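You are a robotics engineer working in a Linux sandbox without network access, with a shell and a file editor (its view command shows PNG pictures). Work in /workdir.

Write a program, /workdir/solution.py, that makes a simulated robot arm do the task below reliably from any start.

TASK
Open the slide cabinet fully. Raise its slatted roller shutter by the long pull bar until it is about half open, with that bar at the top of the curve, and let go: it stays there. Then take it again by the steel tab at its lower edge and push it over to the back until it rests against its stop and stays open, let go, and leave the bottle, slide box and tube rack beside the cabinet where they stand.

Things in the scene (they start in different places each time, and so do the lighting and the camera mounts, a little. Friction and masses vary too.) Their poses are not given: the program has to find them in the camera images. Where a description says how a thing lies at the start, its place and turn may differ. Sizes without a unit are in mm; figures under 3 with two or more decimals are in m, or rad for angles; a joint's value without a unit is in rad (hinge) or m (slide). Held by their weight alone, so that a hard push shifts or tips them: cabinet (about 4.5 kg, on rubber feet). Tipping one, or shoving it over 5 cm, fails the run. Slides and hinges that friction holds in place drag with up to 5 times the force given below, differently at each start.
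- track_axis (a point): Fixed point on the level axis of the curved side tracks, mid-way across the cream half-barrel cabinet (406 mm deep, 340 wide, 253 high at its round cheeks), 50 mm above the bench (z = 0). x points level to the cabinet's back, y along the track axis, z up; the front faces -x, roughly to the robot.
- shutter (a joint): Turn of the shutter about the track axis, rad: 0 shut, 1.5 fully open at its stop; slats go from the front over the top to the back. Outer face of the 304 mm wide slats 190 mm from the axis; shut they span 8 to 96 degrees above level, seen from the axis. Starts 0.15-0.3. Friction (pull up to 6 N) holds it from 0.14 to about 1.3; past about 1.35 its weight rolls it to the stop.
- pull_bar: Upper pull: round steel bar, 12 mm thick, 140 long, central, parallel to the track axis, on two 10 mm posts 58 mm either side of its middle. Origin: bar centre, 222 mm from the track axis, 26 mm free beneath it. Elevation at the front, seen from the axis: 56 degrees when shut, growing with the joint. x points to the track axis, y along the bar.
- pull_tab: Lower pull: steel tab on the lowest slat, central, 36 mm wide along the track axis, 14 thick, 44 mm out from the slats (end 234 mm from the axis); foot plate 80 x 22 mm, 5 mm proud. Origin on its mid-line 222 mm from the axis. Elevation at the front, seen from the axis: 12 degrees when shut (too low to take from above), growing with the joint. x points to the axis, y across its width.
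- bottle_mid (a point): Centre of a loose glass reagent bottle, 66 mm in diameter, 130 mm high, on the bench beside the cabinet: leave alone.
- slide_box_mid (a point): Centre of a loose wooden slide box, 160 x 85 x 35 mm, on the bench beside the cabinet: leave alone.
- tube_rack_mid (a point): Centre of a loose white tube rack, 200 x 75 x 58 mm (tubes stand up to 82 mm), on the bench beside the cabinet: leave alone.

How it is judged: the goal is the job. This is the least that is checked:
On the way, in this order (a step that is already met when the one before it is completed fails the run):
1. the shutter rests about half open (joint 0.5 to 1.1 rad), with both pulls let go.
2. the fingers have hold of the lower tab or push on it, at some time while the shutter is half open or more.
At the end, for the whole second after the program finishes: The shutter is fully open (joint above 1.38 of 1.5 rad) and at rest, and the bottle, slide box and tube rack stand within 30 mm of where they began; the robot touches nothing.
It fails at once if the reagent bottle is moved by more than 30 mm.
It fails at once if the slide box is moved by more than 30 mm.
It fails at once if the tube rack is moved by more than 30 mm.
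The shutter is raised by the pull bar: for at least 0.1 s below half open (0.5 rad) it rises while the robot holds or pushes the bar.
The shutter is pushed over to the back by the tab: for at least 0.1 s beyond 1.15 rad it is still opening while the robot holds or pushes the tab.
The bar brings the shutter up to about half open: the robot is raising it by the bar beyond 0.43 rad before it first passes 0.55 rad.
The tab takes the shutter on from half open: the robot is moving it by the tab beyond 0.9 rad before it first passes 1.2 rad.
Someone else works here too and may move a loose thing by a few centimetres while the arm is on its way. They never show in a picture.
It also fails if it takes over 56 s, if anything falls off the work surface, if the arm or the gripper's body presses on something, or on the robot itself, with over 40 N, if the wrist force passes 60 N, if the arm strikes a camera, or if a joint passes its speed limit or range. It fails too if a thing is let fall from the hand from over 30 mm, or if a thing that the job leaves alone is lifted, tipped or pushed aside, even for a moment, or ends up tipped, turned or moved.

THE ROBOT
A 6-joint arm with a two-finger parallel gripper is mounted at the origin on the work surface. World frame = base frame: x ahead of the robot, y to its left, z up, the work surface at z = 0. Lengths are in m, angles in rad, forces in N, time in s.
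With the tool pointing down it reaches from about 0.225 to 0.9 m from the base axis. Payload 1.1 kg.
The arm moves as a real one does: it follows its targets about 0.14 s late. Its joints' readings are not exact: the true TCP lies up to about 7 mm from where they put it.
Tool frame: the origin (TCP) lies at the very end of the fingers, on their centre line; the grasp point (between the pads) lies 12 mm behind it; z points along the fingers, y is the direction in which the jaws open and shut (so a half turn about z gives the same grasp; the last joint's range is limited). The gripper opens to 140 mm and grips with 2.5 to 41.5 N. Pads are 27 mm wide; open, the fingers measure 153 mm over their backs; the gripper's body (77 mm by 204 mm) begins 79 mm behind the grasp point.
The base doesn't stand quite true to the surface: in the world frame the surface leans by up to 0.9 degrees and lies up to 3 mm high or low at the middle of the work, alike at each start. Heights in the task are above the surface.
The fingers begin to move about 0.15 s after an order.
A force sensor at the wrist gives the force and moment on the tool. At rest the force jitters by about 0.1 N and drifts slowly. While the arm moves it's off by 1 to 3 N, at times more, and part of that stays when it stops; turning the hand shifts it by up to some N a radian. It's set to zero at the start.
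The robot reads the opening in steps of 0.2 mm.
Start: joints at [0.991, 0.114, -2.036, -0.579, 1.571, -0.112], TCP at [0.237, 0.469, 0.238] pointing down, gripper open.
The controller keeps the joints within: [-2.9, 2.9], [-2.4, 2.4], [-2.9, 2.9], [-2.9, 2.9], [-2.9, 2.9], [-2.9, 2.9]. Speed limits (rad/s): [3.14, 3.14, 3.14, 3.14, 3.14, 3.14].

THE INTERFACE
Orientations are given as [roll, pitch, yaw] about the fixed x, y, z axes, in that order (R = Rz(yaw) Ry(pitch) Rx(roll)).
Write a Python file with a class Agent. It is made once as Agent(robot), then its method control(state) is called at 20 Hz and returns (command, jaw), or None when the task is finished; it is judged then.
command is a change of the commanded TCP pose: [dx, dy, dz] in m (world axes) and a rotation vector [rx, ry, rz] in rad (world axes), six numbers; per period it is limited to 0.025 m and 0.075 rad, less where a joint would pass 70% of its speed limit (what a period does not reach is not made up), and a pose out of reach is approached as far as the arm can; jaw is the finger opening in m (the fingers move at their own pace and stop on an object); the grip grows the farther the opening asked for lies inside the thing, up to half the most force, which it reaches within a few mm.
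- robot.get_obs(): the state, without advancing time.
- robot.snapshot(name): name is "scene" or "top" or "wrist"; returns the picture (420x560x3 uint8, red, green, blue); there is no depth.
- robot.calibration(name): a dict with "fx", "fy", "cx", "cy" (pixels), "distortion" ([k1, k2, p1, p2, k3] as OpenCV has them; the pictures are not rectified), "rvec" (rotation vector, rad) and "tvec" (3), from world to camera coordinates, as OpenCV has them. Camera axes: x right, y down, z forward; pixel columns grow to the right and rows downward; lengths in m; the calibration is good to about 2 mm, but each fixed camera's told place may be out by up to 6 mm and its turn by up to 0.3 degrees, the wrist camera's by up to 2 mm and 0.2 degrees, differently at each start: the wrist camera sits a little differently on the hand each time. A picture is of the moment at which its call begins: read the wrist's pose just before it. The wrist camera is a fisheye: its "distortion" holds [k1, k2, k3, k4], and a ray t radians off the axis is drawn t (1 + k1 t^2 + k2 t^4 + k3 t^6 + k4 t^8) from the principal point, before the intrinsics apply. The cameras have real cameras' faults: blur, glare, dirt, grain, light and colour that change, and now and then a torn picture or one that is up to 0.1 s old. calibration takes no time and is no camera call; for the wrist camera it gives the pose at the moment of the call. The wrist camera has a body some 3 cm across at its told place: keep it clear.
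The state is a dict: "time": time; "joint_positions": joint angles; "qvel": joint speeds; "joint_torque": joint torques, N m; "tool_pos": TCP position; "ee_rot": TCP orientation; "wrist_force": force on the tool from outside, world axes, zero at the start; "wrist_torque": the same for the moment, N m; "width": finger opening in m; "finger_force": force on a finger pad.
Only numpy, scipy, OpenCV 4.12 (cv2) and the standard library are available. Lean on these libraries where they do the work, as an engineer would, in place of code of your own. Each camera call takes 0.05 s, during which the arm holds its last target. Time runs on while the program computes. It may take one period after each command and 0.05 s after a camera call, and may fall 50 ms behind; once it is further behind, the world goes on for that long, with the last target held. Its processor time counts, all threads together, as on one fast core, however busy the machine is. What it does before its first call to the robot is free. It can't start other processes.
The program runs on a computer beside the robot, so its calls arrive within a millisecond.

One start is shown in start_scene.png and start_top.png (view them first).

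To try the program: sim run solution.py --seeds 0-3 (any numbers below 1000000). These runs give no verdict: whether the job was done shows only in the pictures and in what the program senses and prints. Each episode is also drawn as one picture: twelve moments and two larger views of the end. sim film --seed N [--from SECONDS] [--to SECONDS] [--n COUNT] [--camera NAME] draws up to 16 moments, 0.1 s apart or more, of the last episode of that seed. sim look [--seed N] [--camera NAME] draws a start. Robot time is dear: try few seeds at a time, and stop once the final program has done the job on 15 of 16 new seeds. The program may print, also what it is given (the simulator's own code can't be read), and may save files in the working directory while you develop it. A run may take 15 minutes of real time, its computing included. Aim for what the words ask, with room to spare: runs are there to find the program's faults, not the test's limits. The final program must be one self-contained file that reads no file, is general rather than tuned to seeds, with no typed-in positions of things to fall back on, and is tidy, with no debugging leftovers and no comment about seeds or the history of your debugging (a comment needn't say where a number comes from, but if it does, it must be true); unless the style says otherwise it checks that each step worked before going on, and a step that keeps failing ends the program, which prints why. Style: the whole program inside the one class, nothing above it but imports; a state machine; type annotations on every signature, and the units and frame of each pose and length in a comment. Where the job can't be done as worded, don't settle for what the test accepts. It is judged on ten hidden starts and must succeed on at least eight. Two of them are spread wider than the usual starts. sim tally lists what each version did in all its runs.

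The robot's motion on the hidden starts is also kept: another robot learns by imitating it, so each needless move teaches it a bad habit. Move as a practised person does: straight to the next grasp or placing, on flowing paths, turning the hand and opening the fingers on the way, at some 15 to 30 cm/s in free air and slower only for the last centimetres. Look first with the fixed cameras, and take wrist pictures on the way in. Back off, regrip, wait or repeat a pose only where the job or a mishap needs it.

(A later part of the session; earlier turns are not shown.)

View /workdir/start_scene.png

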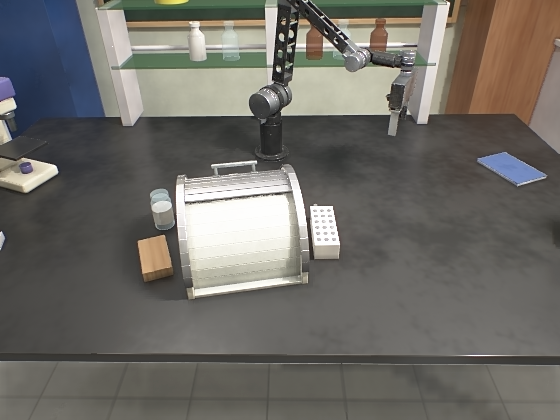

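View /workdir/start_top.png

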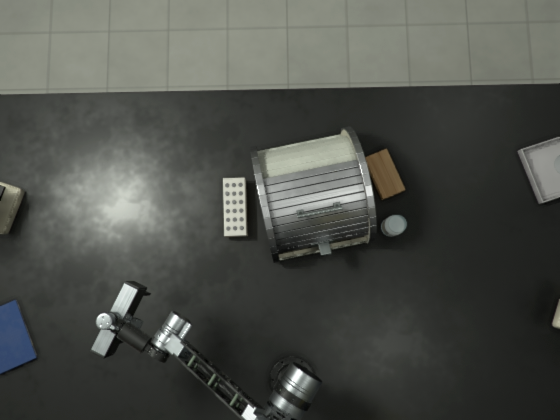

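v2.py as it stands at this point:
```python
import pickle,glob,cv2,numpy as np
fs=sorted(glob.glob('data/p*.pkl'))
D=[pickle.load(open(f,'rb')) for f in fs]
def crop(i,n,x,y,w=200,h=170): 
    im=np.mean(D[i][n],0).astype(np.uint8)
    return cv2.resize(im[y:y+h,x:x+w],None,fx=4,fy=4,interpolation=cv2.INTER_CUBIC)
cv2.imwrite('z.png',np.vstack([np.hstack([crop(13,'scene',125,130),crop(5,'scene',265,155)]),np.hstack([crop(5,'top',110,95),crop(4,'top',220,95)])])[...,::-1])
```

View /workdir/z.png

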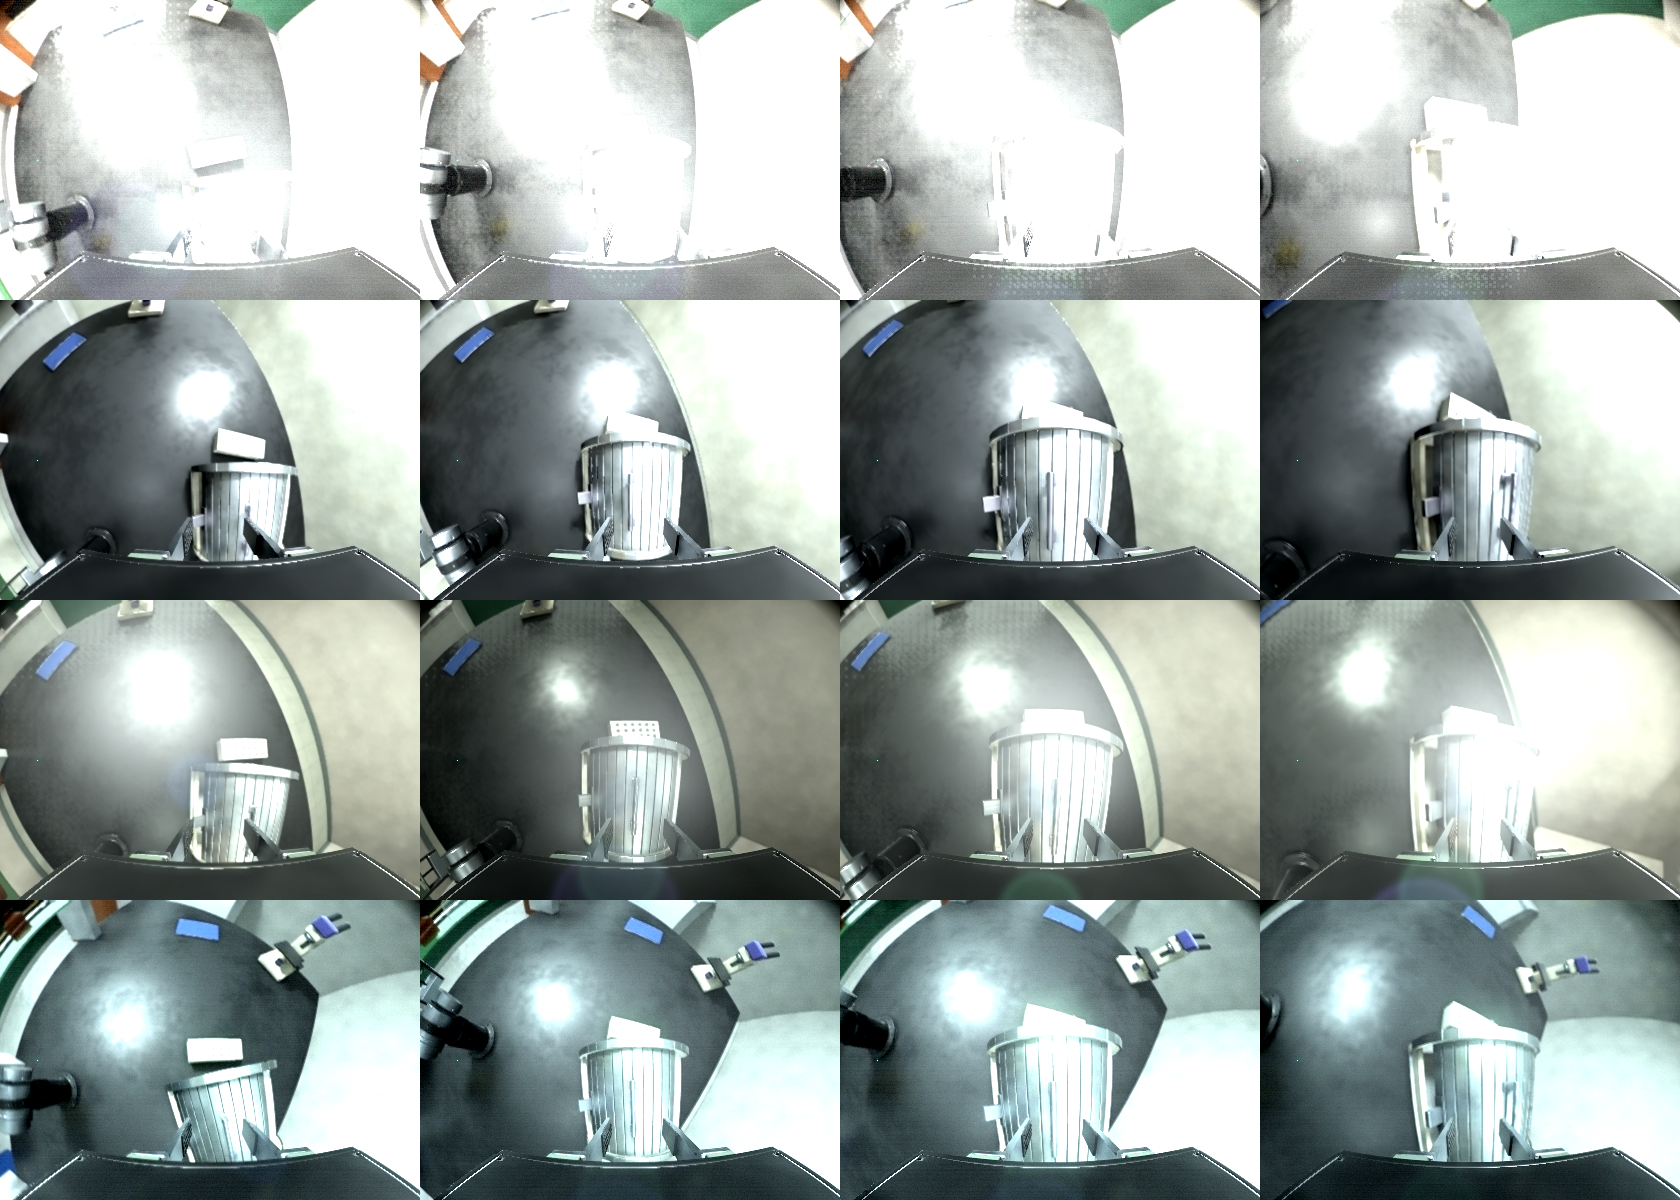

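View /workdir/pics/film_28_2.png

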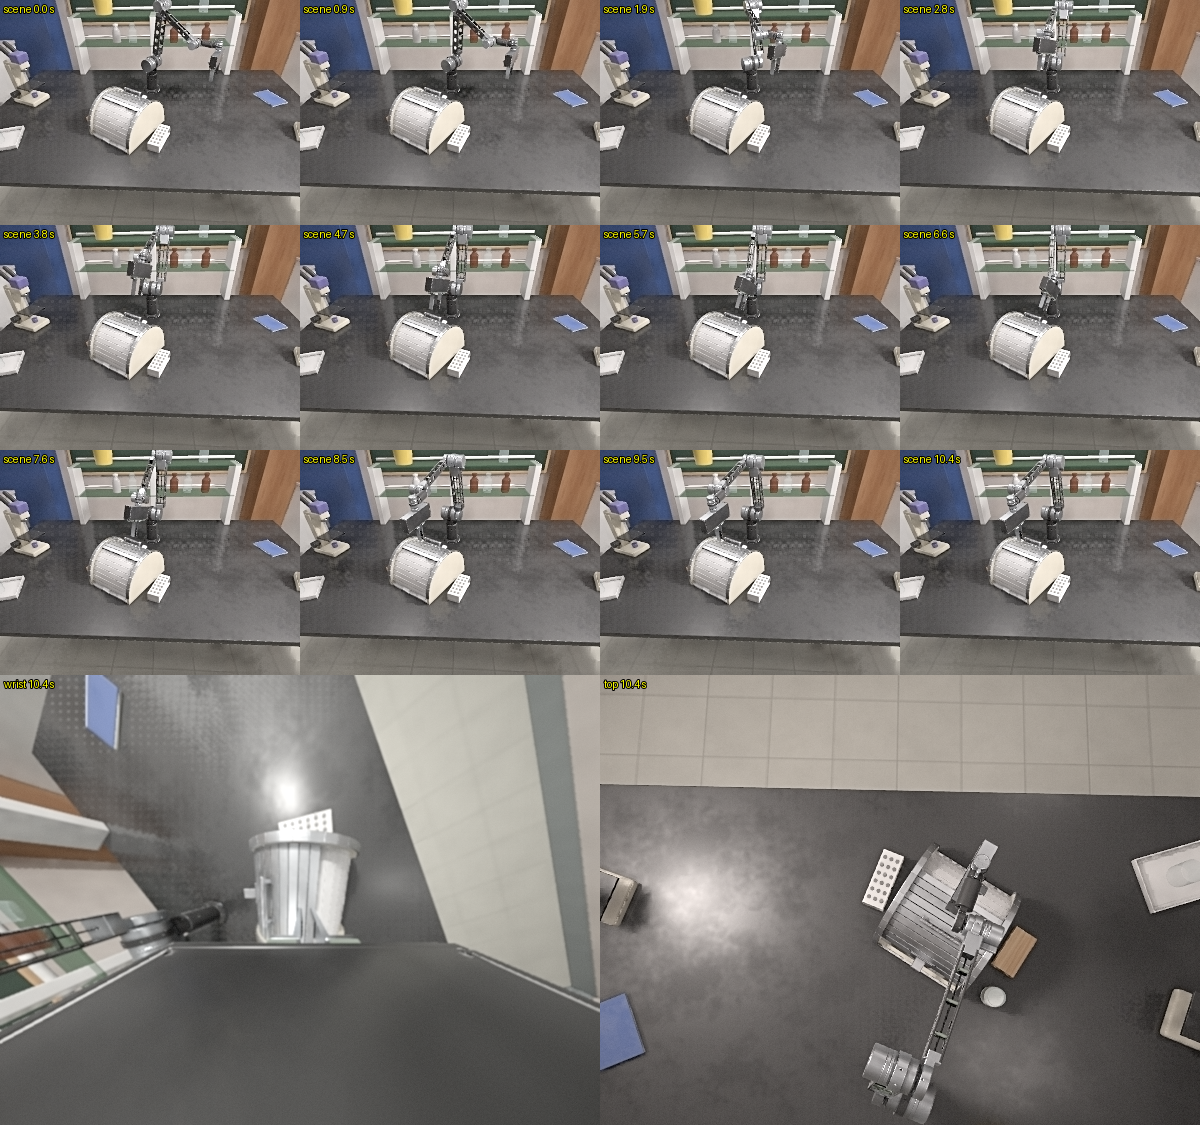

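```bash
cd /workdir; cat > kin.py <<'E'
import pickle,glob,numpy as np
from scipy.spatial.transform import Rotation as R
from scipy.optimize import least_squares
L=[s for f in glob.glob('hov/*.pkl') for s in pickle.load(open(f,'rb'))[1]]
q=np.array([s['joint_positions'] for s in L]);P=np.array([s['tool_pos'] for s in L]);Q=R.from_euler('xyz',[s['ee_rot'] for s in L])
def fk(q,g,sg=(1,1)):
    q=np.atleast_2d(q)
    A=R.from_euler('z',q[:,:1]); B=A*R.from_euler('y',q[:,1:2]); C=B*R.from_euler('y',-q[:,2:3]); Dd=C*R.from_euler('y',q[:,3:4])
    E=Dd*R.from_euler('z',sg[0]*(q[:,4:5]-np.pi/2)); F=E*R.from_euler('x',sg[1]*q[:,5:6])*R.from_matrix([[0,0,1],[0,-1,0],[1,0,0]])
    return np.array([0,0,g[0]])+A.apply([0,g[1],0])+B.apply([0,0,g[2]])+C.apply([g[6],0,g[3]])+Dd.apply([0,0,g[4]])+E.apply([g[5],0,0]),F
for sg in ((1,1),(1,-1),(-1,1),(-1,-1)):
    e=(fk(q,np.ones(7),sg)[1]*Q.inv()).magnitude().max(); print(sg,e)
    if e<.05: S=sg
r=least_squares(lambda g:(fk(q,g,S)[0]-P).ravel(),np.ones(7)*.1);print(r.x,abs(r.fun).max())
g=r.x
def pose(p,a,r):
    Rz=R.from_euler('z',p[2]);a=np.radians(a); n=np.array([-np.cos(a),0,np.sin(a)]); x=np.array([0,1.,0])
    return np.r_[p[:2],.05]+Rz.apply(r*n), Rz*R.from_matrix(np.c_[x,np.cross(-n,x),-n])
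def ik(p,Q):
    def f(q):
        a,b=fk(q,g,S); return np.r_[a[0]-p,.3*(b*Q.inv()).as_rotvec()[0]]
    r=least_squares(f,[0,0,-2.2,-1,1.57,-1.57]); return r.x,np.linalg.norm(r.fun)
for p in ([.55,-.14,-.52],[.5,0,0],[.5,-.1,-.2],[.5,.1,.2],[.5,.2,-.4],[.5,-.2,.4],[.55,0,.8],[.55,0,-.8],[.76,.1,0],[.75,.28,.3],[.75,-.25,-.3]):
    print(p)
    for a,r_ in ((65,.27),(49,.255),(49,.21),(54,.255),(98,.21),(98,.28)):
        x,e=ik(*pose(p,a,r_)); print('   ',a,r_,x.round(2),round(e,3))
E
python3 kin.py
```

```text
(1, 1) 1.3152865123645064e-15
(1, -1) 3.128023294200231
(-1, 1) 1.1044565879012607
(-1, -1) 3.1280248748781334
[2.4550000e-01 5.8680000e-02 4.3675000e-01 3.8019000e-01 1.5383000e-01
 2.3301000e-01 5.5609461e-17] 4.440892098500626e-16
[0.55, -0.14, -0.52]
    65 0.27 [-0.25 -0.18 -2.41 -1.08  1.46 -1.33] 0.0
    49 0.255 [-0.15  0.06 -2.76 -1.92  1.33 -1.28] 0.0
    49 0.21 [-0.18  0.29 -2.72 -2.13  1.35 -1.31] 0.0
    54 0.255 [-0.19 -0.07 -2.66 -1.62  1.38 -1.3 ] 0.0
    98 0.21 [-0.37  0.29 -1.7  -0.28  1.59 -1.42] 0.0
    98 0.28 [-0.37  0.26 -1.55 -0.1   1.59 -1.42] 0.0
[0.5, 0, 0]
    65 0.27 [-0.21 -0.43 -2.56 -0.98  1.66 -1.76] 0.0
    49 0.255 [-0.33 -0.22 -2.97 -1.87  1.79 -1.83] 0.0
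    49 0.21 [-0.28  0.29 -2.96 -2.38  1.76 -1.79] 0.0
    54 0.255 [-0.28 -0.38 -2.84 -1.5   1.73 -1.8 ] 0.0
    98 0.21 [-0.1   0.15 -1.88 -0.32  1.56 -1.67] 0.0
    98 0.28 [-0.1   0.11 -1.72 -0.13  1.56 -1.67] 0.0
[0.5, -0.1, -0.2]
    65 0.27 [-0.39 -0.39 -2.54 -1.01  1.65 -1.75] 0.0
    49 0.255 [-0.51 -0.16 -2.95 -1.91  1.77 -1.81] 0.0
    49 0.21 [-0.46  0.29 -2.93 -2.35  1.74 -1.77] 0.0
    54 0.255 [-0.46 -0.33 -2.82 -1.53  1.72 -1.78] 0.0
    98 0.21 [-0.3   0.17 -1.85 -0.31  1.56 -1.67] 0.0
    98 0.28 [-0.3   0.14 -1.7  -0.12  1.56 -1.67] 0.0
[0.5, 0.1, 0.2]
    65 0.27 [-0.   -0.39 -2.54 -1.    1.66 -1.76] 0.0
    49 0.255 [-0.12 -0.17 -2.95 -1.9   1.78 -1.82] 0.0
    49 0.21 [-0.08  0.28 -2.93 -2.34  1.75 -1.78] 0.0
    54 0.255 [-0.07 -0.33 -2.82 -1.53  1.73 -1.79] 0.0
    98 0.21 [ 0.09  0.17 -1.85 -0.31  1.56 -1.67] 0.0
    98 0.28 [ 0.1   0.14 -1.7  -0.12  1.56 -1.67] 0.0
[0.5, 0.2, -0.4]
    65 0.27 [ 0.61 -0.13 -2.28 -0.83  1.21 -0.61] 0.0
    49 0.255 [ 0.85  0.01 -2.49 -1.19  0.9  -0.41] 0.0
    49 0.21 [ 0.78  0.16 -2.52 -1.43  0.92 -0.5 ] 0.0
    54 0.255 [ 0.77 -0.05 -2.44 -1.1   1.   -0.48] 0.0
    98 0.21 [ 0.21  0.2  -1.83 -0.34  1.65 -0.97] 0.0
    98 0.28 [ 0.2   0.16 -1.68 -0.15  1.65 -0.98] 0.0
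[0.5, -0.2, 0.4]
    65 0.27 [-0.89 -0.16 -2.26 -0.65  1.99 -2.83] 0.0
    49 0.255 [-1.16 -0.11 -2.45 -0.77  2.29 -3.13] 0.0
    49 0.21 [-1.08  0.03 -2.5  -1.03  2.28 -3.03] 0.0
    54 0.255 [-1.07 -0.13 -2.4  -0.77  2.2  -3.02] 0.0
    98 0.21 [-0.41  0.2  -1.83 -0.37  1.47 -2.37] 0.0
    98 0.28 [-0.39  0.16 -1.69 -0.18  1.47 -2.36] 0.0
[0.55, 0, 0.8]
    65 0.27 [-0.5  -0.13 -2.23 -0.65  1.99 -2.84] 0.0
    49 0.255 [-0.76 -0.07 -2.41 -0.78  2.29 -3.13] 0.0
    49 0.21 [-0.69  0.06 -2.46 -1.02  2.28 -3.03] 0.0
    54 0.255 [-0.68 -0.1  -2.37 -0.77  2.2  -3.02] 0.0
    98 0.21 [-0.02  0.23 -1.8  -0.36  1.47 -2.39] 0.0
    98 0.28 [-0.01  0.18 -1.66 -0.18  1.47 -2.38] 0.0
[0.55, 0, -0.8]
    65 0.27 [ 0.23 -0.09 -2.25 -0.82  1.2  -0.59] 0.0
    49 0.255 [ 0.46  0.04 -2.45 -1.18  0.89 -0.4 ] 0.0
    49 0.21 [ 0.4   0.18 -2.48 -1.4   0.91 -0.48] 0.0
    54 0.255 [ 0.39 -0.01 -2.4  -1.09  0.99 -0.46] 0.0
    98 0.21 [-0.17  0.22 -1.8  -0.34  1.65 -0.95] 0.0
    98 0.28 [-0.18  0.18 -1.65 -0.15  1.65 -0.96] 0.0
[0.76, 0.1, 0]
    65 0.27 [ 0.08  0.25 -1.96 -1.08  1.54 -1.5 ] 0.0
    49 0.255 [ 0.09  0.36 -2.3  -1.8   1.51 -1.5 ] 0.0
    49 0.21 [ 0.09  0.49 -2.23 -1.87  1.51 -1.5 ] 0.0
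    54 0.255 [ 0.09  0.31 -2.21 -1.57  1.52 -1.5 ] 0.0
    98 0.21 [ 0.05  0.75 -0.97 -0.01  1.58 -1.52] 0.0
    98 0.28 [ 0.05  0.77 -0.75  0.19  1.58 -1.52] 0.0
[0.75, 0.28, 0.3]
    65 0.27 [ 0.28  0.32 -1.87 -1.05  1.58 -1.59] 0.0
    49 0.255 [ 0.27  0.4  -2.21 -1.76  1.59 -1.59] 0.0
    49 0.21 [ 0.27  0.53 -2.15 -1.82  1.59 -1.59] 0.0
    54 0.255 [ 0.27  0.36 -2.12 -1.54  1.59 -1.59] 0.0
    98 0.21 [ 0.29  0.85 -0.78  0.08  1.57 -1.59] 0.0
    98 0.28 [ 0.29  0.9  -0.5   0.31  1.57 -1.59] 0.0
[0.75, -0.25, -0.3]
    65 0.27 [-0.43  0.29 -1.9  -1.06  1.63 -1.69] 0.0
    49 0.255 [-0.46  0.39 -2.25 -1.77  1.68 -1.69] 0.0
    49 0.21 [-0.45  0.51 -2.18 -1.83  1.67 -1.69] 0.0
    54 0.255 [-0.45  0.34 -2.15 -1.54  1.66 -1.69] 0.0
    98 0.21 [-0.39  0.82 -0.84  0.05  1.56 -1.66] 0.0
    98 0.28 [-0.39  0.86 -0.59  0.27  1.56 -1.66] 0.0
```

```bash
cd /workdir; cat > solution.py <<'E'
from collections import deque
from typing import Any, Callable, NamedTuple, Optional

import cv2
import numpy as np
from scipy.linalg import block_diag
from scipy.ndimage import maximum_filter1d
from scipy.spatial.transform import Rotation


class Agent:
    """Opens the roller shutter: up to half way by the bar, then to the stop by the tab.

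    States: locate -> reach -> grip -> turn -> release, once for each pull, then
    leave -> verify. A step that fails goes through back_off to locate again.

    Lengths are in m, angles in rad, forces in N, times in s. Frames:
      world    the robot's base frame.
      cabinet  origin on the track axis, x to the back, y along the axis, z up.
               An elevation is an angle about that axis, 0 at the front, pi/2 on top.
      tool     origin at the finger tips, z along the fingers, y across the jaws.
    """

    class Pull(NamedTuple):
        name: str
        elevation: float  # rad, cabinet frame, with the shutter shut
        thickness: float  # m, between the jaws
        goal: float       # rad, shutter joint to which this pull takes it

    class View(NamedTuple):
        name: str
        grey: np.ndarray
        lens: dict
        rot: np.ndarray   # 3x3, world to camera
        eye: np.ndarray   # m, camera centre, world frame

    BAR = Pull("bar", np.radians(56), 0.012, 0.68)
    TAB = Pull("tab", np.radians(12), 0.014, 1.5)

    # Cabinet: m, cabinet frame, except AXIS_HEIGHT, which is above the bench.
    AXIS_HEIGHT = 0.050
    PULL_RADIUS = 0.222
    SLAT_RADIUS = 0.190
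    SHELL_RADIUS = 0.178
    RIM_RADIUS = 0.204
    RIM_INNER_Y, RIM_OUTER_Y = 0.148, 0.170
    SLAT_SEAMS = np.radians(np.arange(8, 97, 8))  # elevations, shutter shut

    # The estimate: axis point (m, world), cabinet roll, pitch and yaw (rad, world),
    # shutter joint (rad), the shift with which each camera sees the cabinet
    # (m, world), and the age of the latest wrist picture (s).
    POS, RPY, YAW, JOINT, AGE = slice(0, 3), slice(3, 6), 5, 6, 16
    SHIFT = {"top": slice(7, 10), "scene": slice(10, 13), "wrist": slice(13, 16)}
    PRIOR_SD = np.array([0.02, 0.02, 0.004, 0.008, 0.008, 0.05, 0.05]
                        + [0.006] * 6 + [0.002] * 3 + [0.04])
    DRIFT_SD = np.array([0.0007, 0.0007, 0.0003, 0, 0, 0.003, 0.004] + [0] * 10)
    ACROSS = np.arange(-22, 22.1, 0.5)  # px, samples across each model edge

    #CONTROL

    # ------------------------------------------------------------ cabinet model

    @staticmethod
    def outward(elevation: Any) -> np.ndarray:
        """Unit vectors away from the track axis, cabinet frame."""
        a = np.asarray(elevation, float)
        return np.stack([-np.cos(a), np.zeros_like(a), np.sin(a)], axis=-1)

    def wire_model(self, joint: Optional[float], eye: np.ndarray, spacing: float) -> np.ndarray:
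        """Points on the edges seen from eye, about spacing apart (m, cabinet frame).

        Columns: point, direction of the edge, half width of a rod or seam (0 for a
        plain edge), 1 if it moves with the shutter. joint None leaves the shutter out.
        """
        rows = []
        side = np.array([0.0, 1.0, 0.0])

        def line(a: Any, b: Any, half: float = 0.0, moves: float = 0.0, dense: float = 1.0) -> None:
            start, span = np.asarray(a), np.subtract(b, a)
            length = np.linalg.norm(span)
            n = max(2, round(dense * length / spacing))
            row = np.tile([*start, *(span / length), half, moves], (n, 1))
            row[:, :3] += np.outer((np.arange(n) + 0.5) / n, span)
            rows.append(row)
            self.TAGS += [sys._getframe(1).f_lineno*100+len(rows)] * n  #DEV

        def across(mid: np.ndarray, half: float = 0.0, moves: float = 0.0, dense: float = 1.0) -> None:
            line(mid - 0.14 * side, mid + 0.14 * side, half, moves, dense)

        self.TAGS = []  #DEV
        n = round(np.pi * self.RIM_RADIUS / spacing)
        arc = np.pi * (np.arange(n) + 0.5) / n
        for s in (-1, 1):
            for y in (self.RIM_INNER_Y, self.RIM_OUTER_Y):
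                rows.append(np.c_[self.RIM_RADIUS * self.outward(arc) + s * y * side,
                                  self.outward(arc + np.pi / 2), np.zeros((n, 2))])
                self.TAGS += [len(rows)] * n  #DEV
            line([-0.203, s * 0.170, -0.047], [0.203, s * 0.170, -0.047])  # foot of a cheek
            across(np.array([s * 0.200, 0.0, -0.040]))                     # sill
        if joint is not None:
            seams = self.SLAT_SEAMS + joint
            across(self.SLAT_RADIUS * self.outward(seams[0]), moves=1)
            across(self.SLAT_RADIUS * self.outward(seams[-1]), moves=1)
            for seam in seams[1:-1]:
                across(self.SLAT_RADIUS * self.outward(seam), 0.001, 1, 0.4)
            for s in (-1, 1):  # outline of the barrel
                graze = np.arctan2(eye[2], -eye[0]) + s * np.arccos(
                    min(1.0, self.SLAT_RADIUS / np.hypot(eye[0], eye[2])))
                if seams[0] < graze < seams[-1]:
                    across(self.SLAT_RADIUS * self.outward(graze))
                elif seams[-1] < graze < np.pi:
                    across(self.SHELL_RADIUS * self.outward(graze))
            bar, tab = self.outward([self.BAR.elevation + joint, self.TAB.elevation + joint])
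            line(self.PULL_RADIUS * bar - 0.068 * side, self.PULL_RADIUS * bar + 0.068 * side, 0.006, 1, 3)
            line(0.234 * tab - 0.015 * side, 0.234 * tab + 0.015 * side, 0, 1, 2)
            for s in (-1, 1):
                line(0.196 * bar + s * 0.058 * side, 0.214 * bar + s * 0.058 * side, 0.005, 1, 3)
                line(0.202 * tab + s * 0.018 * side, 0.232 * tab + s * 0.018 * side, 0, 1, 2)
        model = np.vstack(rows)

        sight = eye - model[:, :3]
        sight /= np.linalg.norm(sight, axis=1, keepdims=True)
        ray = model[:, None, :3] + sight[:, None] * np.geomspace(0.008, 0.3, 12)[:, None]
        radius, y = np.hypot(ray[..., 0], np.maximum(ray[..., 2], 0)), np.abs(ray[..., 1])
        barrel = np.where(model[:, 7:] > 0, self.SLAT_RADIUS - 0.002, self.SHELL_RADIUS - 0.002)
        solid = np.where(y > self.RIM_INNER_Y + 0.003, self.RIM_RADIUS - 0.003, barrel)
        hidden = ((y < self.RIM_OUTER_Y - 0.002) & (radius < solid)).any(axis=1)
        self.TAGS = np.array(self.TAGS)[~hidden]  #DEV
        return model[~hidden]

    # --------------------------------------------------------------- perception

    def take(self, name: str) -> View:
        lens = self.robot.calibration(name)
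        grey = cv2.cvtColor(self.robot.snapshot(name), cv2.COLOR_RGB2GRAY).astype(np.float32)
        rot = Rotation.from_rotvec(lens["rvec"]).as_matrix()
        return self.View(name, cv2.GaussianBlur(grey, (0, 0), 0.7), lens, rot, -rot.T @ lens["tvec"])

    @staticmethod
    def project(view: View, points: np.ndarray) -> np.ndarray:
        """Pixels of points (m, world frame)."""
        lens = view.lens
        matrix = np.array([[lens["fx"], 0, lens["cx"]], [0, lens["fy"], lens["cy"]], [0, 0, 1]])
        local = ((points - view.eye) @ view.rot.T).reshape(-1, 1, 3)
        plane = local[..., :2] / np.maximum(local[..., 2:], 1e-3)
        if view.name == "wrist":
            pixels = cv2.fisheye.distortPoints(plane, matrix, np.asarray(lens["distortion"], float))
        else:  # the fixed cameras' calibrations have no distortion
            pixels = plane * matrix.diagonal()[:2] + matrix[:2, 2]
        return pixels.reshape(*points.shape[:-1], 2)

    @staticmethod
    def edge_maps(grey: np.ndarray) -> np.ndarray:
        """How near each pixel is to an edge, 0 to 1, for eight directions of its normal."""
        small = cv2.pyrDown(grey)
        gx, gy = cv2.Sobel(small, -1, 1, 0, scale=1 / 16), cv2.Sobel(small, -1, 0, 1, scale=1 / 16)
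        size, angle = cv2.cartToPolar(gx, gy)
        strength = size ** 2 / (size ** 2 + 16)
        maps = []
        for k in range(8):
            aligned = np.square(np.square(np.square(np.cos(angle - k * np.pi / 8))))
            maps.append(cv2.GaussianBlur(cv2.dilate(strength * aligned, np.ones((3, 3))), (0, 0), 0.8))
        return np.array(maps)

    def search_bench(self, views: list[View]) -> tuple[np.ndarray, float]:
        """Axis point (m, world) and yaw that best fit the edges, over all the arm can serve."""
        grid = np.mgrid[0.40:0.87:0.018, -0.42:0.43:0.018].reshape(2, -1).T
        places = np.c_[grid, np.full(len(grid), self.AXIS_HEIGHT)]
        yaws = np.radians(np.arange(-66, 67, 6))
        scores = np.zeros((len(yaws), len(places)))
        for view in views:
            maps = self.edge_maps(view.grey)
            last = np.array(maps.shape[:0:-1]) - 1
            for score, yaw in zip(scores, yaws):
                rot, mid = Rotation.from_euler("z", yaw).as_matrix(), places.mean(axis=0)
                model = self.wire_model(None, (view.eye - mid) @ rot, 0.06)
                points = model[:, :3] @ rot.T
                along = (self.project(view, mid + points + 0.01 * model[:, 3:6] @ rot.T)
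                         - self.project(view, mid + points))
                normal = np.rint(np.arctan2(along[:, 0], -along[:, 1]) * 8 / np.pi).astype(int) % 8
                pixels = np.clip(np.rint(self.project(view, places[:, None] + points) / 2).astype(int), 0, last)
                score += maps[normal, pixels[..., 1], pixels[..., 0]].mean(axis=1)
        i, j = np.unravel_index(scores.argmax(), scores.shape)
        return places[j], yaws[i]

    def scan_edges(self, view: View, est: np.ndarray) -> tuple[np.ndarray, np.ndarray]:
        """Reads the picture across each model edge, placed as est has it.

        Returns the edge strength (0 to 1) at the offsets ACROSS for each model point,
        and how far that point moves across its edge (px) per unit of the estimate.
        """
        rot = Rotation.from_euler("xyz", est[self.RPY]).as_matrix()
        origin = est[self.POS] + est[self.SHIFT[view.name]]
        model = self.wire_model(est[self.JOINT], (view.eye - origin) @ rot, 0.016)
        arms = model[:, :3] @ rot.T
        points = origin + arms
        pixels = self.project(view, points)
        slope = np.stack([self.project(view, points + d) - pixels for d in 1e-4 * np.eye(3)], axis=2) / 1e-4
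        along = np.einsum("nij,nj->ni", slope, model[:, 3:6] @ rot.T)
        along /= np.linalg.norm(along, axis=1, keepdims=True) + 1e-9
        normal = along[:, ::-1] * [-1, 1]
        gain = np.einsum("ni,nij->nj", normal, slope)  # px per m, world axes
        twist = np.cross(arms, gain)                   # px per rad, world axes

        jac = np.zeros((len(model), len(est)))
        jac[:, self.POS] = jac[:, self.SHIFT[view.name]] = gain
        heading = Rotation.from_euler("z", est[self.YAW]).as_matrix()
        jac[:, self.RPY] = twist @ heading
        jac[:, self.JOINT] = model[:, 7] * (twist @ rot[:, 1])
        keep = ((pixels > 5) & (pixels < np.array(view.grey.shape[::-1]) - 5)).all(axis=1)
        if view.name == "wrist":
            jac[:, self.AGE] = np.sum(gain * (self.velocity + np.cross(self.spin, points - self.tcp)), axis=1)
            keep &= ~self.behind_hand(view, points)

        spots = pixels[:, None] + self.ACROSS[:, None] * normal[:, None]
        profile = np.mean([cv2.remap(view.grey, (spots + k * along[:, None]).astype(np.float32), None,
                                     cv2.INTER_LINEAR, borderMode=cv2.BORDER_REPLICATE)
                           for k in (-1.5, 0, 1.5)], axis=0)
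        step = np.abs(np.gradient(profile, self.ACROSS, axis=1))
        half = np.where(model[:, 6] > 0, np.maximum(model[:, 6] * np.linalg.norm(gain, axis=1), 1.0), 0)
        flank = np.rint(2 * half).astype(int)[:, None]
        index = np.arange(len(self.ACROSS))
        step = np.sqrt(np.take_along_axis(step, np.clip(index - flank, 0, index[-1]), 1)
                       * np.take_along_axis(step, np.clip(index + flank, 0, index[-1]), 1))
        strength = step / (step + 4 + 2 * np.median(step))
        self.DBG = (pixels[keep], normal[keep], self.TAGS[keep], gain[keep])  #DEV
        return strength[keep], jac[keep]

    def behind_hand(self, view: View, points: np.ndarray) -> np.ndarray:
        """Which points (m, world) the gripper hides from the wrist camera."""
        eye = self.hand.inv().apply(view.eye - self.tcp)  # m, tool frame
        sight = self.hand.inv().apply(points - view.eye)
        slope = sight[:, :2] / np.maximum(sight[:, 2:], 1e-3)
        at_body = eye[:2] + slope * (-0.091 - eye[2])
        at_tips = eye[:2] - slope * eye[2]
        finger = np.abs(np.abs(at_tips[:, 1]) - self.state["width"] / 2 - 0.015) < 0.022
        return (at_body[:, 0] < 0.0) | (finger & (at_tips[:, 0] < 0.02))

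    def match(self, strength: np.ndarray, offsets: np.ndarray) -> np.ndarray:
        """Mean edge strength above chance for each row of offsets (px, one per model point)."""
        index = np.clip(np.rint(2 * (offsets - self.ACROSS[0])).astype(int), 0, len(self.ACROSS) - 1)
        excess = strength - strength.mean(axis=1, keepdims=True)
        return excess[np.arange(len(strength)), index].mean(axis=-1)

    def best_move(self, strength: np.ndarray, jac: np.ndarray, reach: float, steps: int) -> np.ndarray:
        """The change of x, y and yaw, up to reach (m, world) at the rims, that fits best."""
        line = np.linspace(-reach, reach, steps)
        moves = np.zeros((steps * steps * 7, jac.shape[1]))
        moves[:, [0, 1, self.YAW]] = np.stack(np.meshgrid(
            line, line, np.linspace(-0.075, 0.075, 7)), axis=-1).reshape(-1, 3)
        body = jac[:, self.JOINT] == 0
        wide = maximum_filter1d(strength[body], 3, axis=1)
        return moves[self.match(wide, moves @ jac[body].T).argmax()]

    def fuse(self, strength: np.ndarray, jac: np.ndarray, change: np.ndarray) -> tuple[np.ndarray, np.ndarray]:
        """Robust Kalman step from the first guess change: change of the estimate, new covariance."""
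        peaks = strength * (strength >= maximum_filter1d(strength, 5, axis=1))
        prior = np.linalg.inv(self.cov)
        for window in (2.5, 2.0, 1.5, 1.2, 1.0, 1.0):  # px
            near = peaks * np.exp(-0.5 * ((self.ACROSS - (jac @ change)[:, None]) / window) ** 2)
            weighted = jac.T * near.max(axis=1) ** 2 / 1.5 ** 2
            information = prior + weighted @ jac
            change = np.linalg.solve(information, weighted @ self.ACROSS[near.argmax(axis=1)])
        return change, np.linalg.inv(information)

    def search_joint(self, views: list[View], low: float, high: float) -> float:
        """The shutter joint between low and high (rad) that best fits the pictures."""
        turns = np.linspace(-0.05, 0.05, 21)
        centres = np.arange(low + 0.05, high, 0.1)
        scores = np.zeros((len(centres), len(turns)))
        est = self.est.copy()
        for score, est[self.JOINT] in zip(scores, centres):
            for view in views:
                strength, jac = self.scan_edges(view, est)
                moving = jac[:, self.JOINT] != 0
                score += self.match(strength[moving], np.outer(turns, jac[moving, self.JOINT]))
        i, j = np.unravel_index(scores.argmax(), scores.shape)
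        self.JS = scores.ravel()  #DEV
        return centres[i] + turns[j]

    def find_cabinet(self, views: list[View], low: float, high: float) -> float:
        """Starts the estimate afresh, its joint between low and high (rad); returns the match."""
        self.est = np.zeros(len(self.PRIOR_SD))
        self.est[self.POS], self.est[self.YAW] = self.search_bench(views)
        self.est[self.JOINT] = (low + high) / 2
        self.cov = np.diag(self.PRIOR_SD ** 2)
        for view in views:
            strength, jac = self.scan_edges(view, self.est)
            body = jac[:, self.JOINT] == 0
            change, self.cov = self.fuse(strength[body], jac[body], self.best_move(strength, jac, 0.024, 13))
            self.est += change
        self.est[self.JOINT] = self.search_joint(views, low, high)
        quality = 0.0
        for view in views:
            strength, jac = self.scan_edges(view, self.est)
            change, self.cov = self.fuse(strength, jac, np.zeros_like(self.est))
            self.est += change
            quality = max(quality, self.match(strength, jac @ change))
        return quality
E
sed -i '1i import sys  #DEV' solution.py
cat > off.py <<'E'
import os; os.environ['OMP_NUM_THREADS']='1'; os.environ['OPENBLAS_NUM_THREADS']='1'
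import pickle,glob,cv2,numpy as np,time,collections
from solution import Agent
from scipy.spatial.transform import Rotation as R
np.set_printoptions(suppress=True,linewidth=200)
class Fake:
    def calibration(s,n): return s.c
    def snapshot(s,n): return s.im
def mk():
    a=Agent.__new__(Agent); a.robot=Fake(); return a
def view(a,n,c,im): a.robot.c=c;a.robot.im=im; return a.take(n)
def draw(a,v,im,k=3,W=540,H=480):
    s,j=a.scan_edges(v,a.est); u=a.DBG[0]; u0=(u.max(0)+u.min(0))/2
    M=np.array([[k,0,W/2-k*u0[0]],[0,k,H/2-k*u0[1]]]); o=cv2.warpAffine(im,M,(W,H),flags=cv2.INTER_CUBIC)
    for p,m in zip(u@M[:,:2].T+M[:,2],j[:,6]!=0): cv2.circle(o,tuple(np.round(p).astype(int)),1,(0,160,0) if m else (255,0,0),-1)
    return o
if __name__=='__main__':
    D=[pickle.load(open(f,'rb')) for f in sorted(glob.glob('data/p*.pkl'))]
    T={'top':[],'scene':[]}; E=[]
    for d in D:
        a=mk(); V=[view(a,n,d[n+'_cal'],d[n][0]) for n in ('scene','top')]
        t=time.process_time(); ql=a.find_cabinet(V,.05,.45); t=time.process_time()-t
        js=a.JS; i=js.argmax(); o=js[abs(np.arange(len(js))-i)>10].max(); E.append(a.est.copy())
        print(a.est[:7].round(3),(a.est[7:13]*1e3).round(0),round(ql,2),js.max().round(2),o.round(2),round(t,2))
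        for v in V: T[v.name].append(draw(a,v,d[v.name][0]))
    print(np.mean(E,0).round(4)); np.save('est.npy',E)
    for n in T: cv2.imwrite(f'm_{n}.png',np.vstack([np.hstack([T[n][k] for k in r]) for r in ((0,2,3),(4,5,9),(12,13,15))])[...,::-1])
E
python3 off.py
```

View /workdir/m_scene.png

View /workdir/m_top.png

```text
[ 0.654  0.168  0.051  0.008 -0.005  0.66   0.191] [-4.  6.  8.  4. -6. -4.] 0.37 0.54 0.25 0.51
[ 0.643  0.235  0.056  0.007  0.001 -0.254  0.19 ] [-4. -3.  7.  5.  3.  6.] 0.42 0.55 0.38 0.45
[ 0.598  0.179  0.052  0.006 -0.006  0.567  0.28 ] [-3.  0.  9.  3.  0. -5.] 0.38 0.46 0.26 0.47
[ 0.622  0.012  0.053 -0.001 -0.009  0.081  0.184] [-5.  3.  3.  6. -3.  4.] 0.4 0.46 0.33 0.45
[ 0.646 -0.131  0.052 -0.004 -0.001 -0.482  0.229] [-3. -2.  8.  2.  2. -3.] 0.4 0.46 0.27 0.41
[ 0.671  0.241  0.053  0.008 -0.004  0.184  0.196] [-4.  1. 10.  4. -1. -4.] 0.39 0.57 0.33 0.44
[ 0.665  0.219  0.053 -0.001 -0.011 -0.313  0.168] [ 0.  1.  5. -1. -0.  2.] 0.43 0.54 0.38 0.42
[ 0.677 -0.15   0.051 -0.001  0.002 -0.174  0.234] [-3.  1.  2.  4. -2.  1.] 0.33 0.44 0.34 0.47
[ 0.628  0.205  0.054  0.015 -0.001 -0.295  0.226] [-6.  0.  8.  7. -0.  2.] 0.41 0.58 0.45 0.44
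[ 0.638 -0.092  0.055  0.007 -0.002  0.015  0.278] [ 4. -1.  9. -4.  1.  3.] 0.35 0.41 0.28 0.45
[ 0.55  -0.136  0.052  0.001 -0.002 -0.538  0.237] [ 4. -2. 11. -3.  2. -6.] 0.38 0.46 0.27 0.42
[ 0.671 -0.016  0.054 -0.001 -0.007 -0.264  0.163] [-4.  2.  6.  4. -1.  3.] 0.34 0.5 0.25 0.47
[ 0.638  0.001  0.052 -0.003 -0.003 -0.291  0.248] [-1.  0.  1.  1.  1.  4.] 0.29 0.38 0.26 0.45
[ 0.598 -0.135  0.053 -0.005 -0.004 -0.403  0.158] [-0. -3. 13.  0.  2. -6.] 0.39 0.51 0.29 0.46
[ 0.685 -0.065  0.055 -0.003 -0.007  0.003  0.305] [-6. -2.  7.  6.  2.  3.] 0.34 0.45 0.31 0.43
[ 0.705  0.056  0.052  0.006 -0.002  0.757  0.249] [ 4.  1.  8. -4. -0. -2.] 0.37 0.44 0.29 0.47
[ 0.6429  0.0369  0.0532  0.0025 -0.0038 -0.0468  0.221  -0.002   0.0001  0.0072  0.0022 -0.     -0.0001  0.      0.      0.      0.    ]
```

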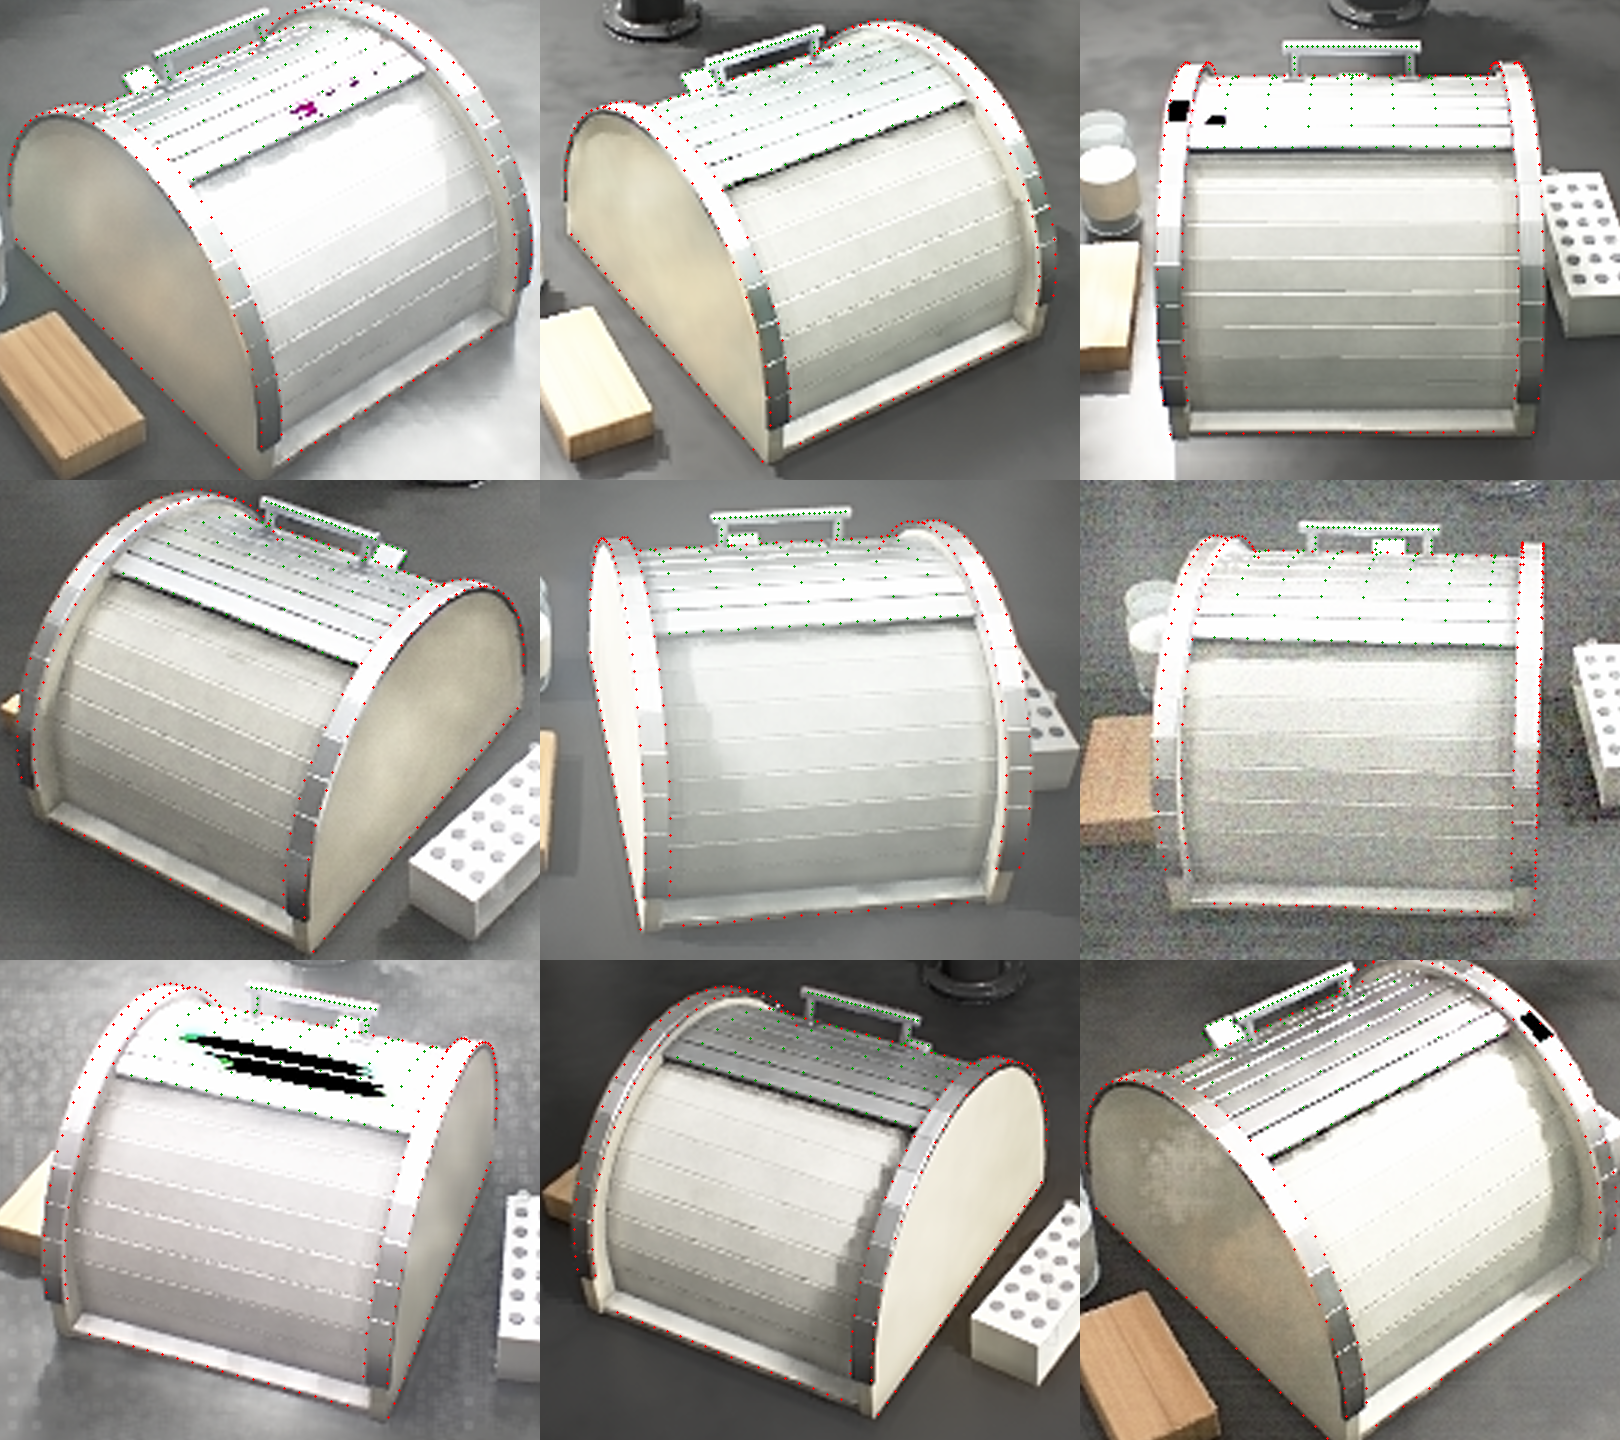

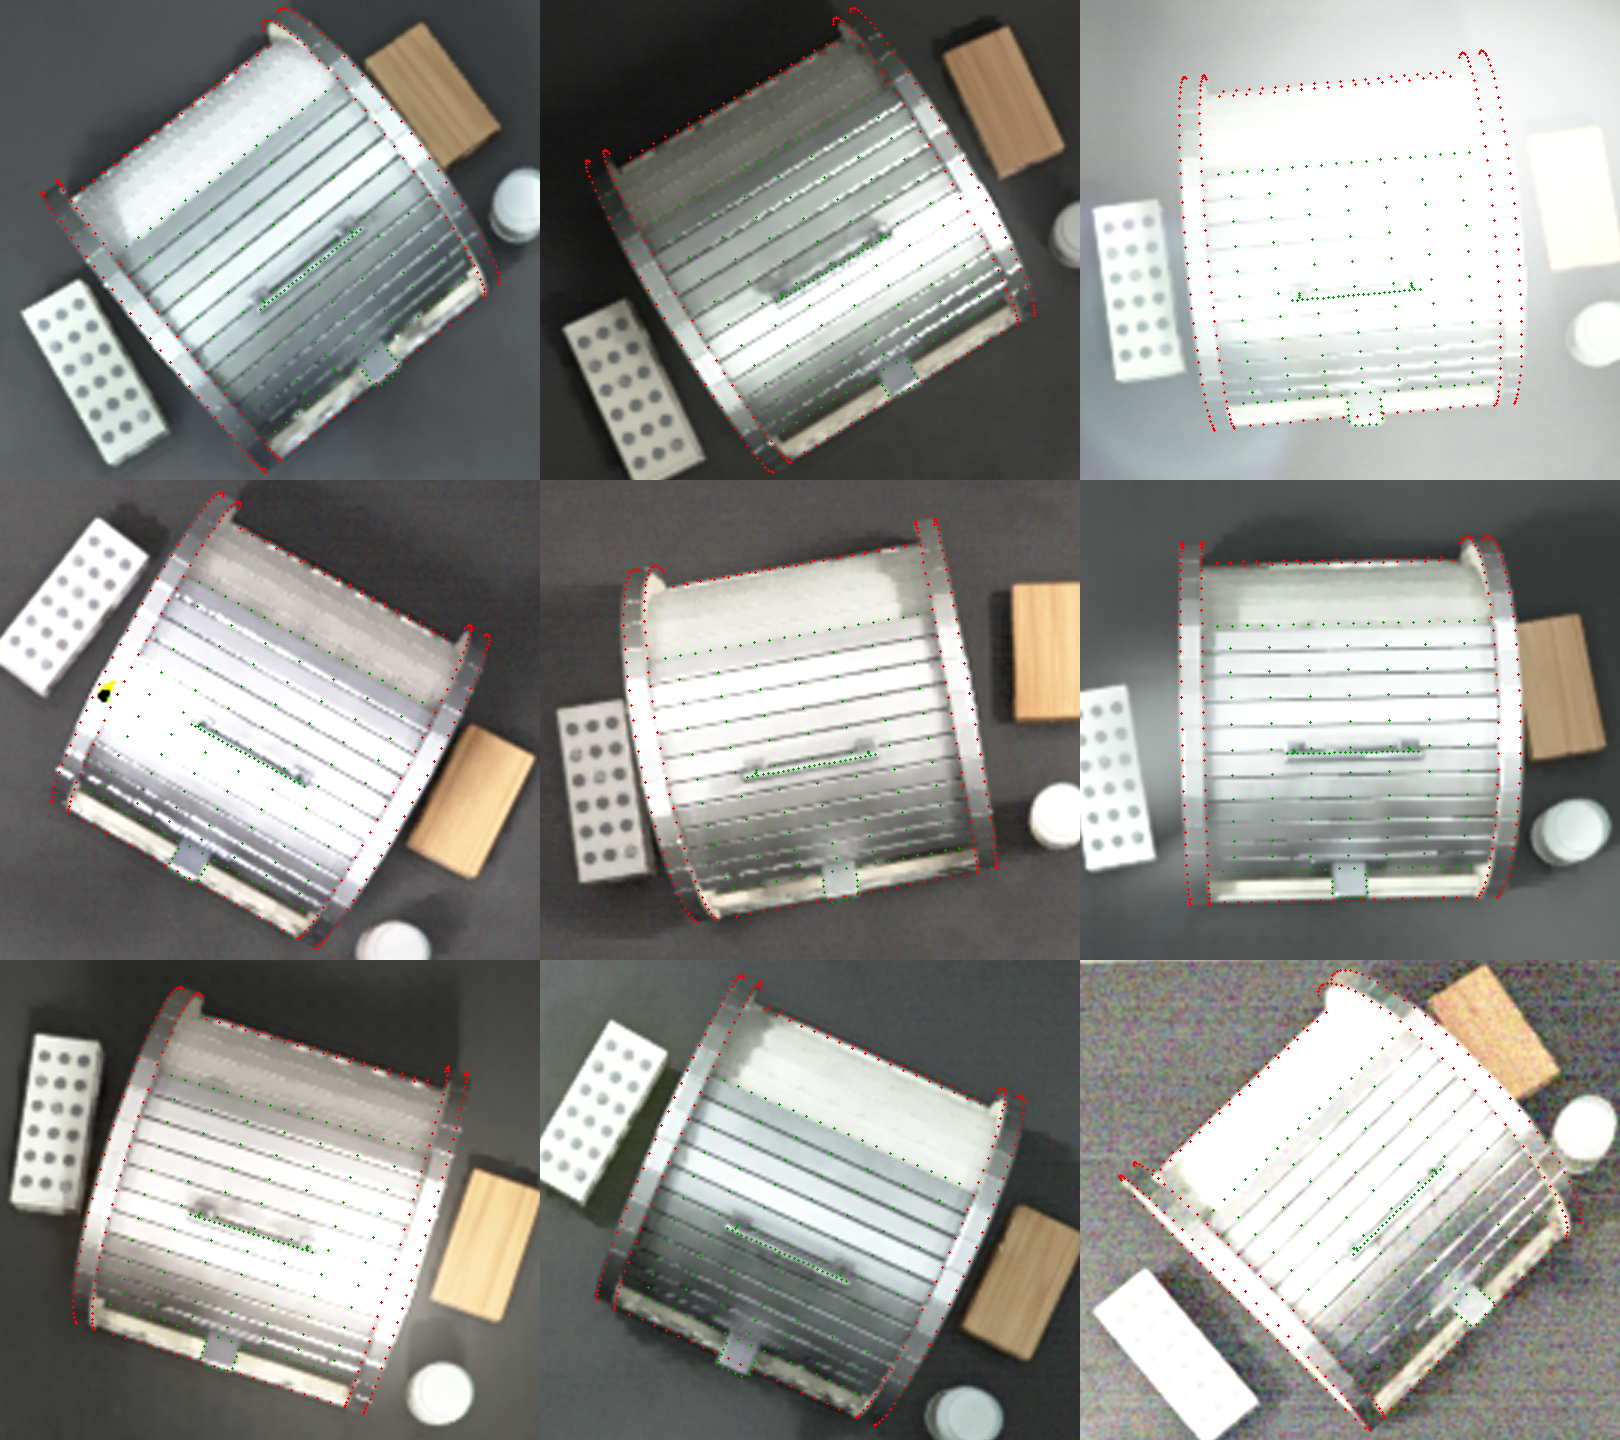

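```bash
cd /workdir; cat > off2.py <<'E'
from off import *
D=[pickle.load(open(f,'rb')) for f in sorted(glob.glob('data/p*.pkl'))]
E=np.load('est.npy'); A=[]
for d,e in zip(D,E):
    a=mk(); A.append((a,e,[view(a,n,d[n+'_cal'],d[n][0]) for n in ('scene','top')]))
def ev():
    Q=[];S=[]
    for a,e,V in A:
        a.est=e.copy(); a.est[2]=.05; a.est[[9,12]]+=e[2]-.05
        for v in V:
            a.cov=np.diag(a.PRIOR_SD**2)
            s,j=a.scan_edges(v,a.est); c,_=a.fuse(s,j,np.zeros(17)); Q.append(a.match(s,j@c)); S.append((a.est+c)[[2,9,12]])
    return np.mean(np.reshape(Q,(-1,2)),0).round(4)
for k,vals in dict(RIM_RADIUS=[.202,.204,.206,.208,.21],RIM_OUTER_Y=[.169,.17,.171,.172,.173],RIM_INNER_Y=[.146,.148,.15,.152],SHELL_RADIUS=[.172,.175,.178,.181]).items():
    r=[]
    for v in vals: setattr(Agent,k,v); r.append(ev()); print(k,v,r[-1])
    setattr(Agent,k,vals[np.argmax(np.sum(r,1))])
# mean profile of straight edges
for n in (0,1):
    P=collections.defaultdict(list)
    for a,e,V in A:
        a.est=e.copy();a.cov=np.diag(a.PRIOR_SD**2); s,j=a.scan_edges(V[n],a.est); a.est+=a.fuse(s,j,np.zeros(17))[0]; s,j=a.scan_edges(V[n],a.est)
        for t,r in zip(a.DBG[2],s): P[t if t<100 else t%100 if t%100<9 else t].append(r)
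    for t in sorted(P):
        if t<100: m=np.mean(P[t],0)[34:55]; print(n,t,len(P[t]),(m*100).round().astype(int))
E
python3 off2.py
```

```text
RIM_RADIUS 0.202 [0.3821 0.282 ]
RIM_RADIUS 0.204 [0.3801 0.2805]
RIM_RADIUS 0.206 [0.3753 0.2787]
RIM_RADIUS 0.208 [0.3607 0.2732]
RIM_RADIUS 0.21 [0.3439 0.269 ]
RIM_OUTER_Y 0.169 [0.3781 0.2756]
RIM_OUTER_Y 0.17 [0.3821 0.282 ]
RIM_OUTER_Y 0.171 [0.3813 0.2857]
RIM_OUTER_Y 0.172 [0.3804 0.2855]
RIM_OUTER_Y 0.173 [0.3761 0.2811]
RIM_INNER_Y 0.146 [0.3699 0.2669]
RIM_INNER_Y 0.148 [0.3813 0.2857]
RIM_INNER_Y 0.15 [0.3882 0.2977]
RIM_INNER_Y 0.152 [0.3766 0.2943]
SHELL_RADIUS 0.172 [0.3865 0.2795]
SHELL_RADIUS 0.175 [0.3876 0.2911]
SHELL_RADIUS 0.178 [0.3882 0.2977]
SHELL_RADIUS 0.181 [0.3891 0.2988]
0 1 532 [36 36 37 37 38 42 45 50 54 58 60 56 48 36 26 21 20 20 21 23 27]
0 2 518 [28 26 24 21 18 17 20 32 49 61 67 69 64 54 41 28 23 21 19 19 19]
0 3 109 [21 22 24 26 29 33 39 46 54 63 71 73 68 54 28 19 18 18 18 18 18]
0 5 522 [28 24 20 18 17 18 22 33 47 57 61 59 51 44 40 37 35 32 31 30 29]
0 6 571 [14 14 15 16 20 27 42 58 67 71 69 65 54 38 24 17 16 17 18 20 22]
0 7 230 [19 18 17 18 20 22 31 53 68 74 74 68 58 41 29 24 21 19 17 16 15]
0 8 288 [41 39 39 40 42 33 53 74 82 85 84 80 71 60 42 32 31 31 29 26 25]
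1 1 638 [28 29 31 33 35 37 39 42 47 52 57 55 47 37 24 15 11 10 10 13 22]
1 2 625 [36 26 17 13 11 12 17 28 41 50 55 55 52 46 38 29 23 21 20 18 18]
1 3 76 [36 42 46 50 54 54 52 52 55 63 65 63 53 35 15  9  9  8  8  9 10]
1 4 288 [17 19 20 19 18 18 19 23 37 56 69 76 77 73 66 55 47 43 39 36 37]
1 5 639 [25 15 12 11 11 13 23 37 49 57 59 55 45 39 39 38 37 35 34 33 32]
1 6 623 [16 16 16 17 19 27 37 45 52 56 56 52 43 30 19 13 12 13 16 24 36]
1 7 25 [26 21 20 22 20 18 31 53 69 78 80 81 72 54 49 41 37 31 24 14  8]
1 8 288 [23 21 21 25 31 39 52 68 77 81 79 73 59 37 15 11 12 13 14 16 15]
```

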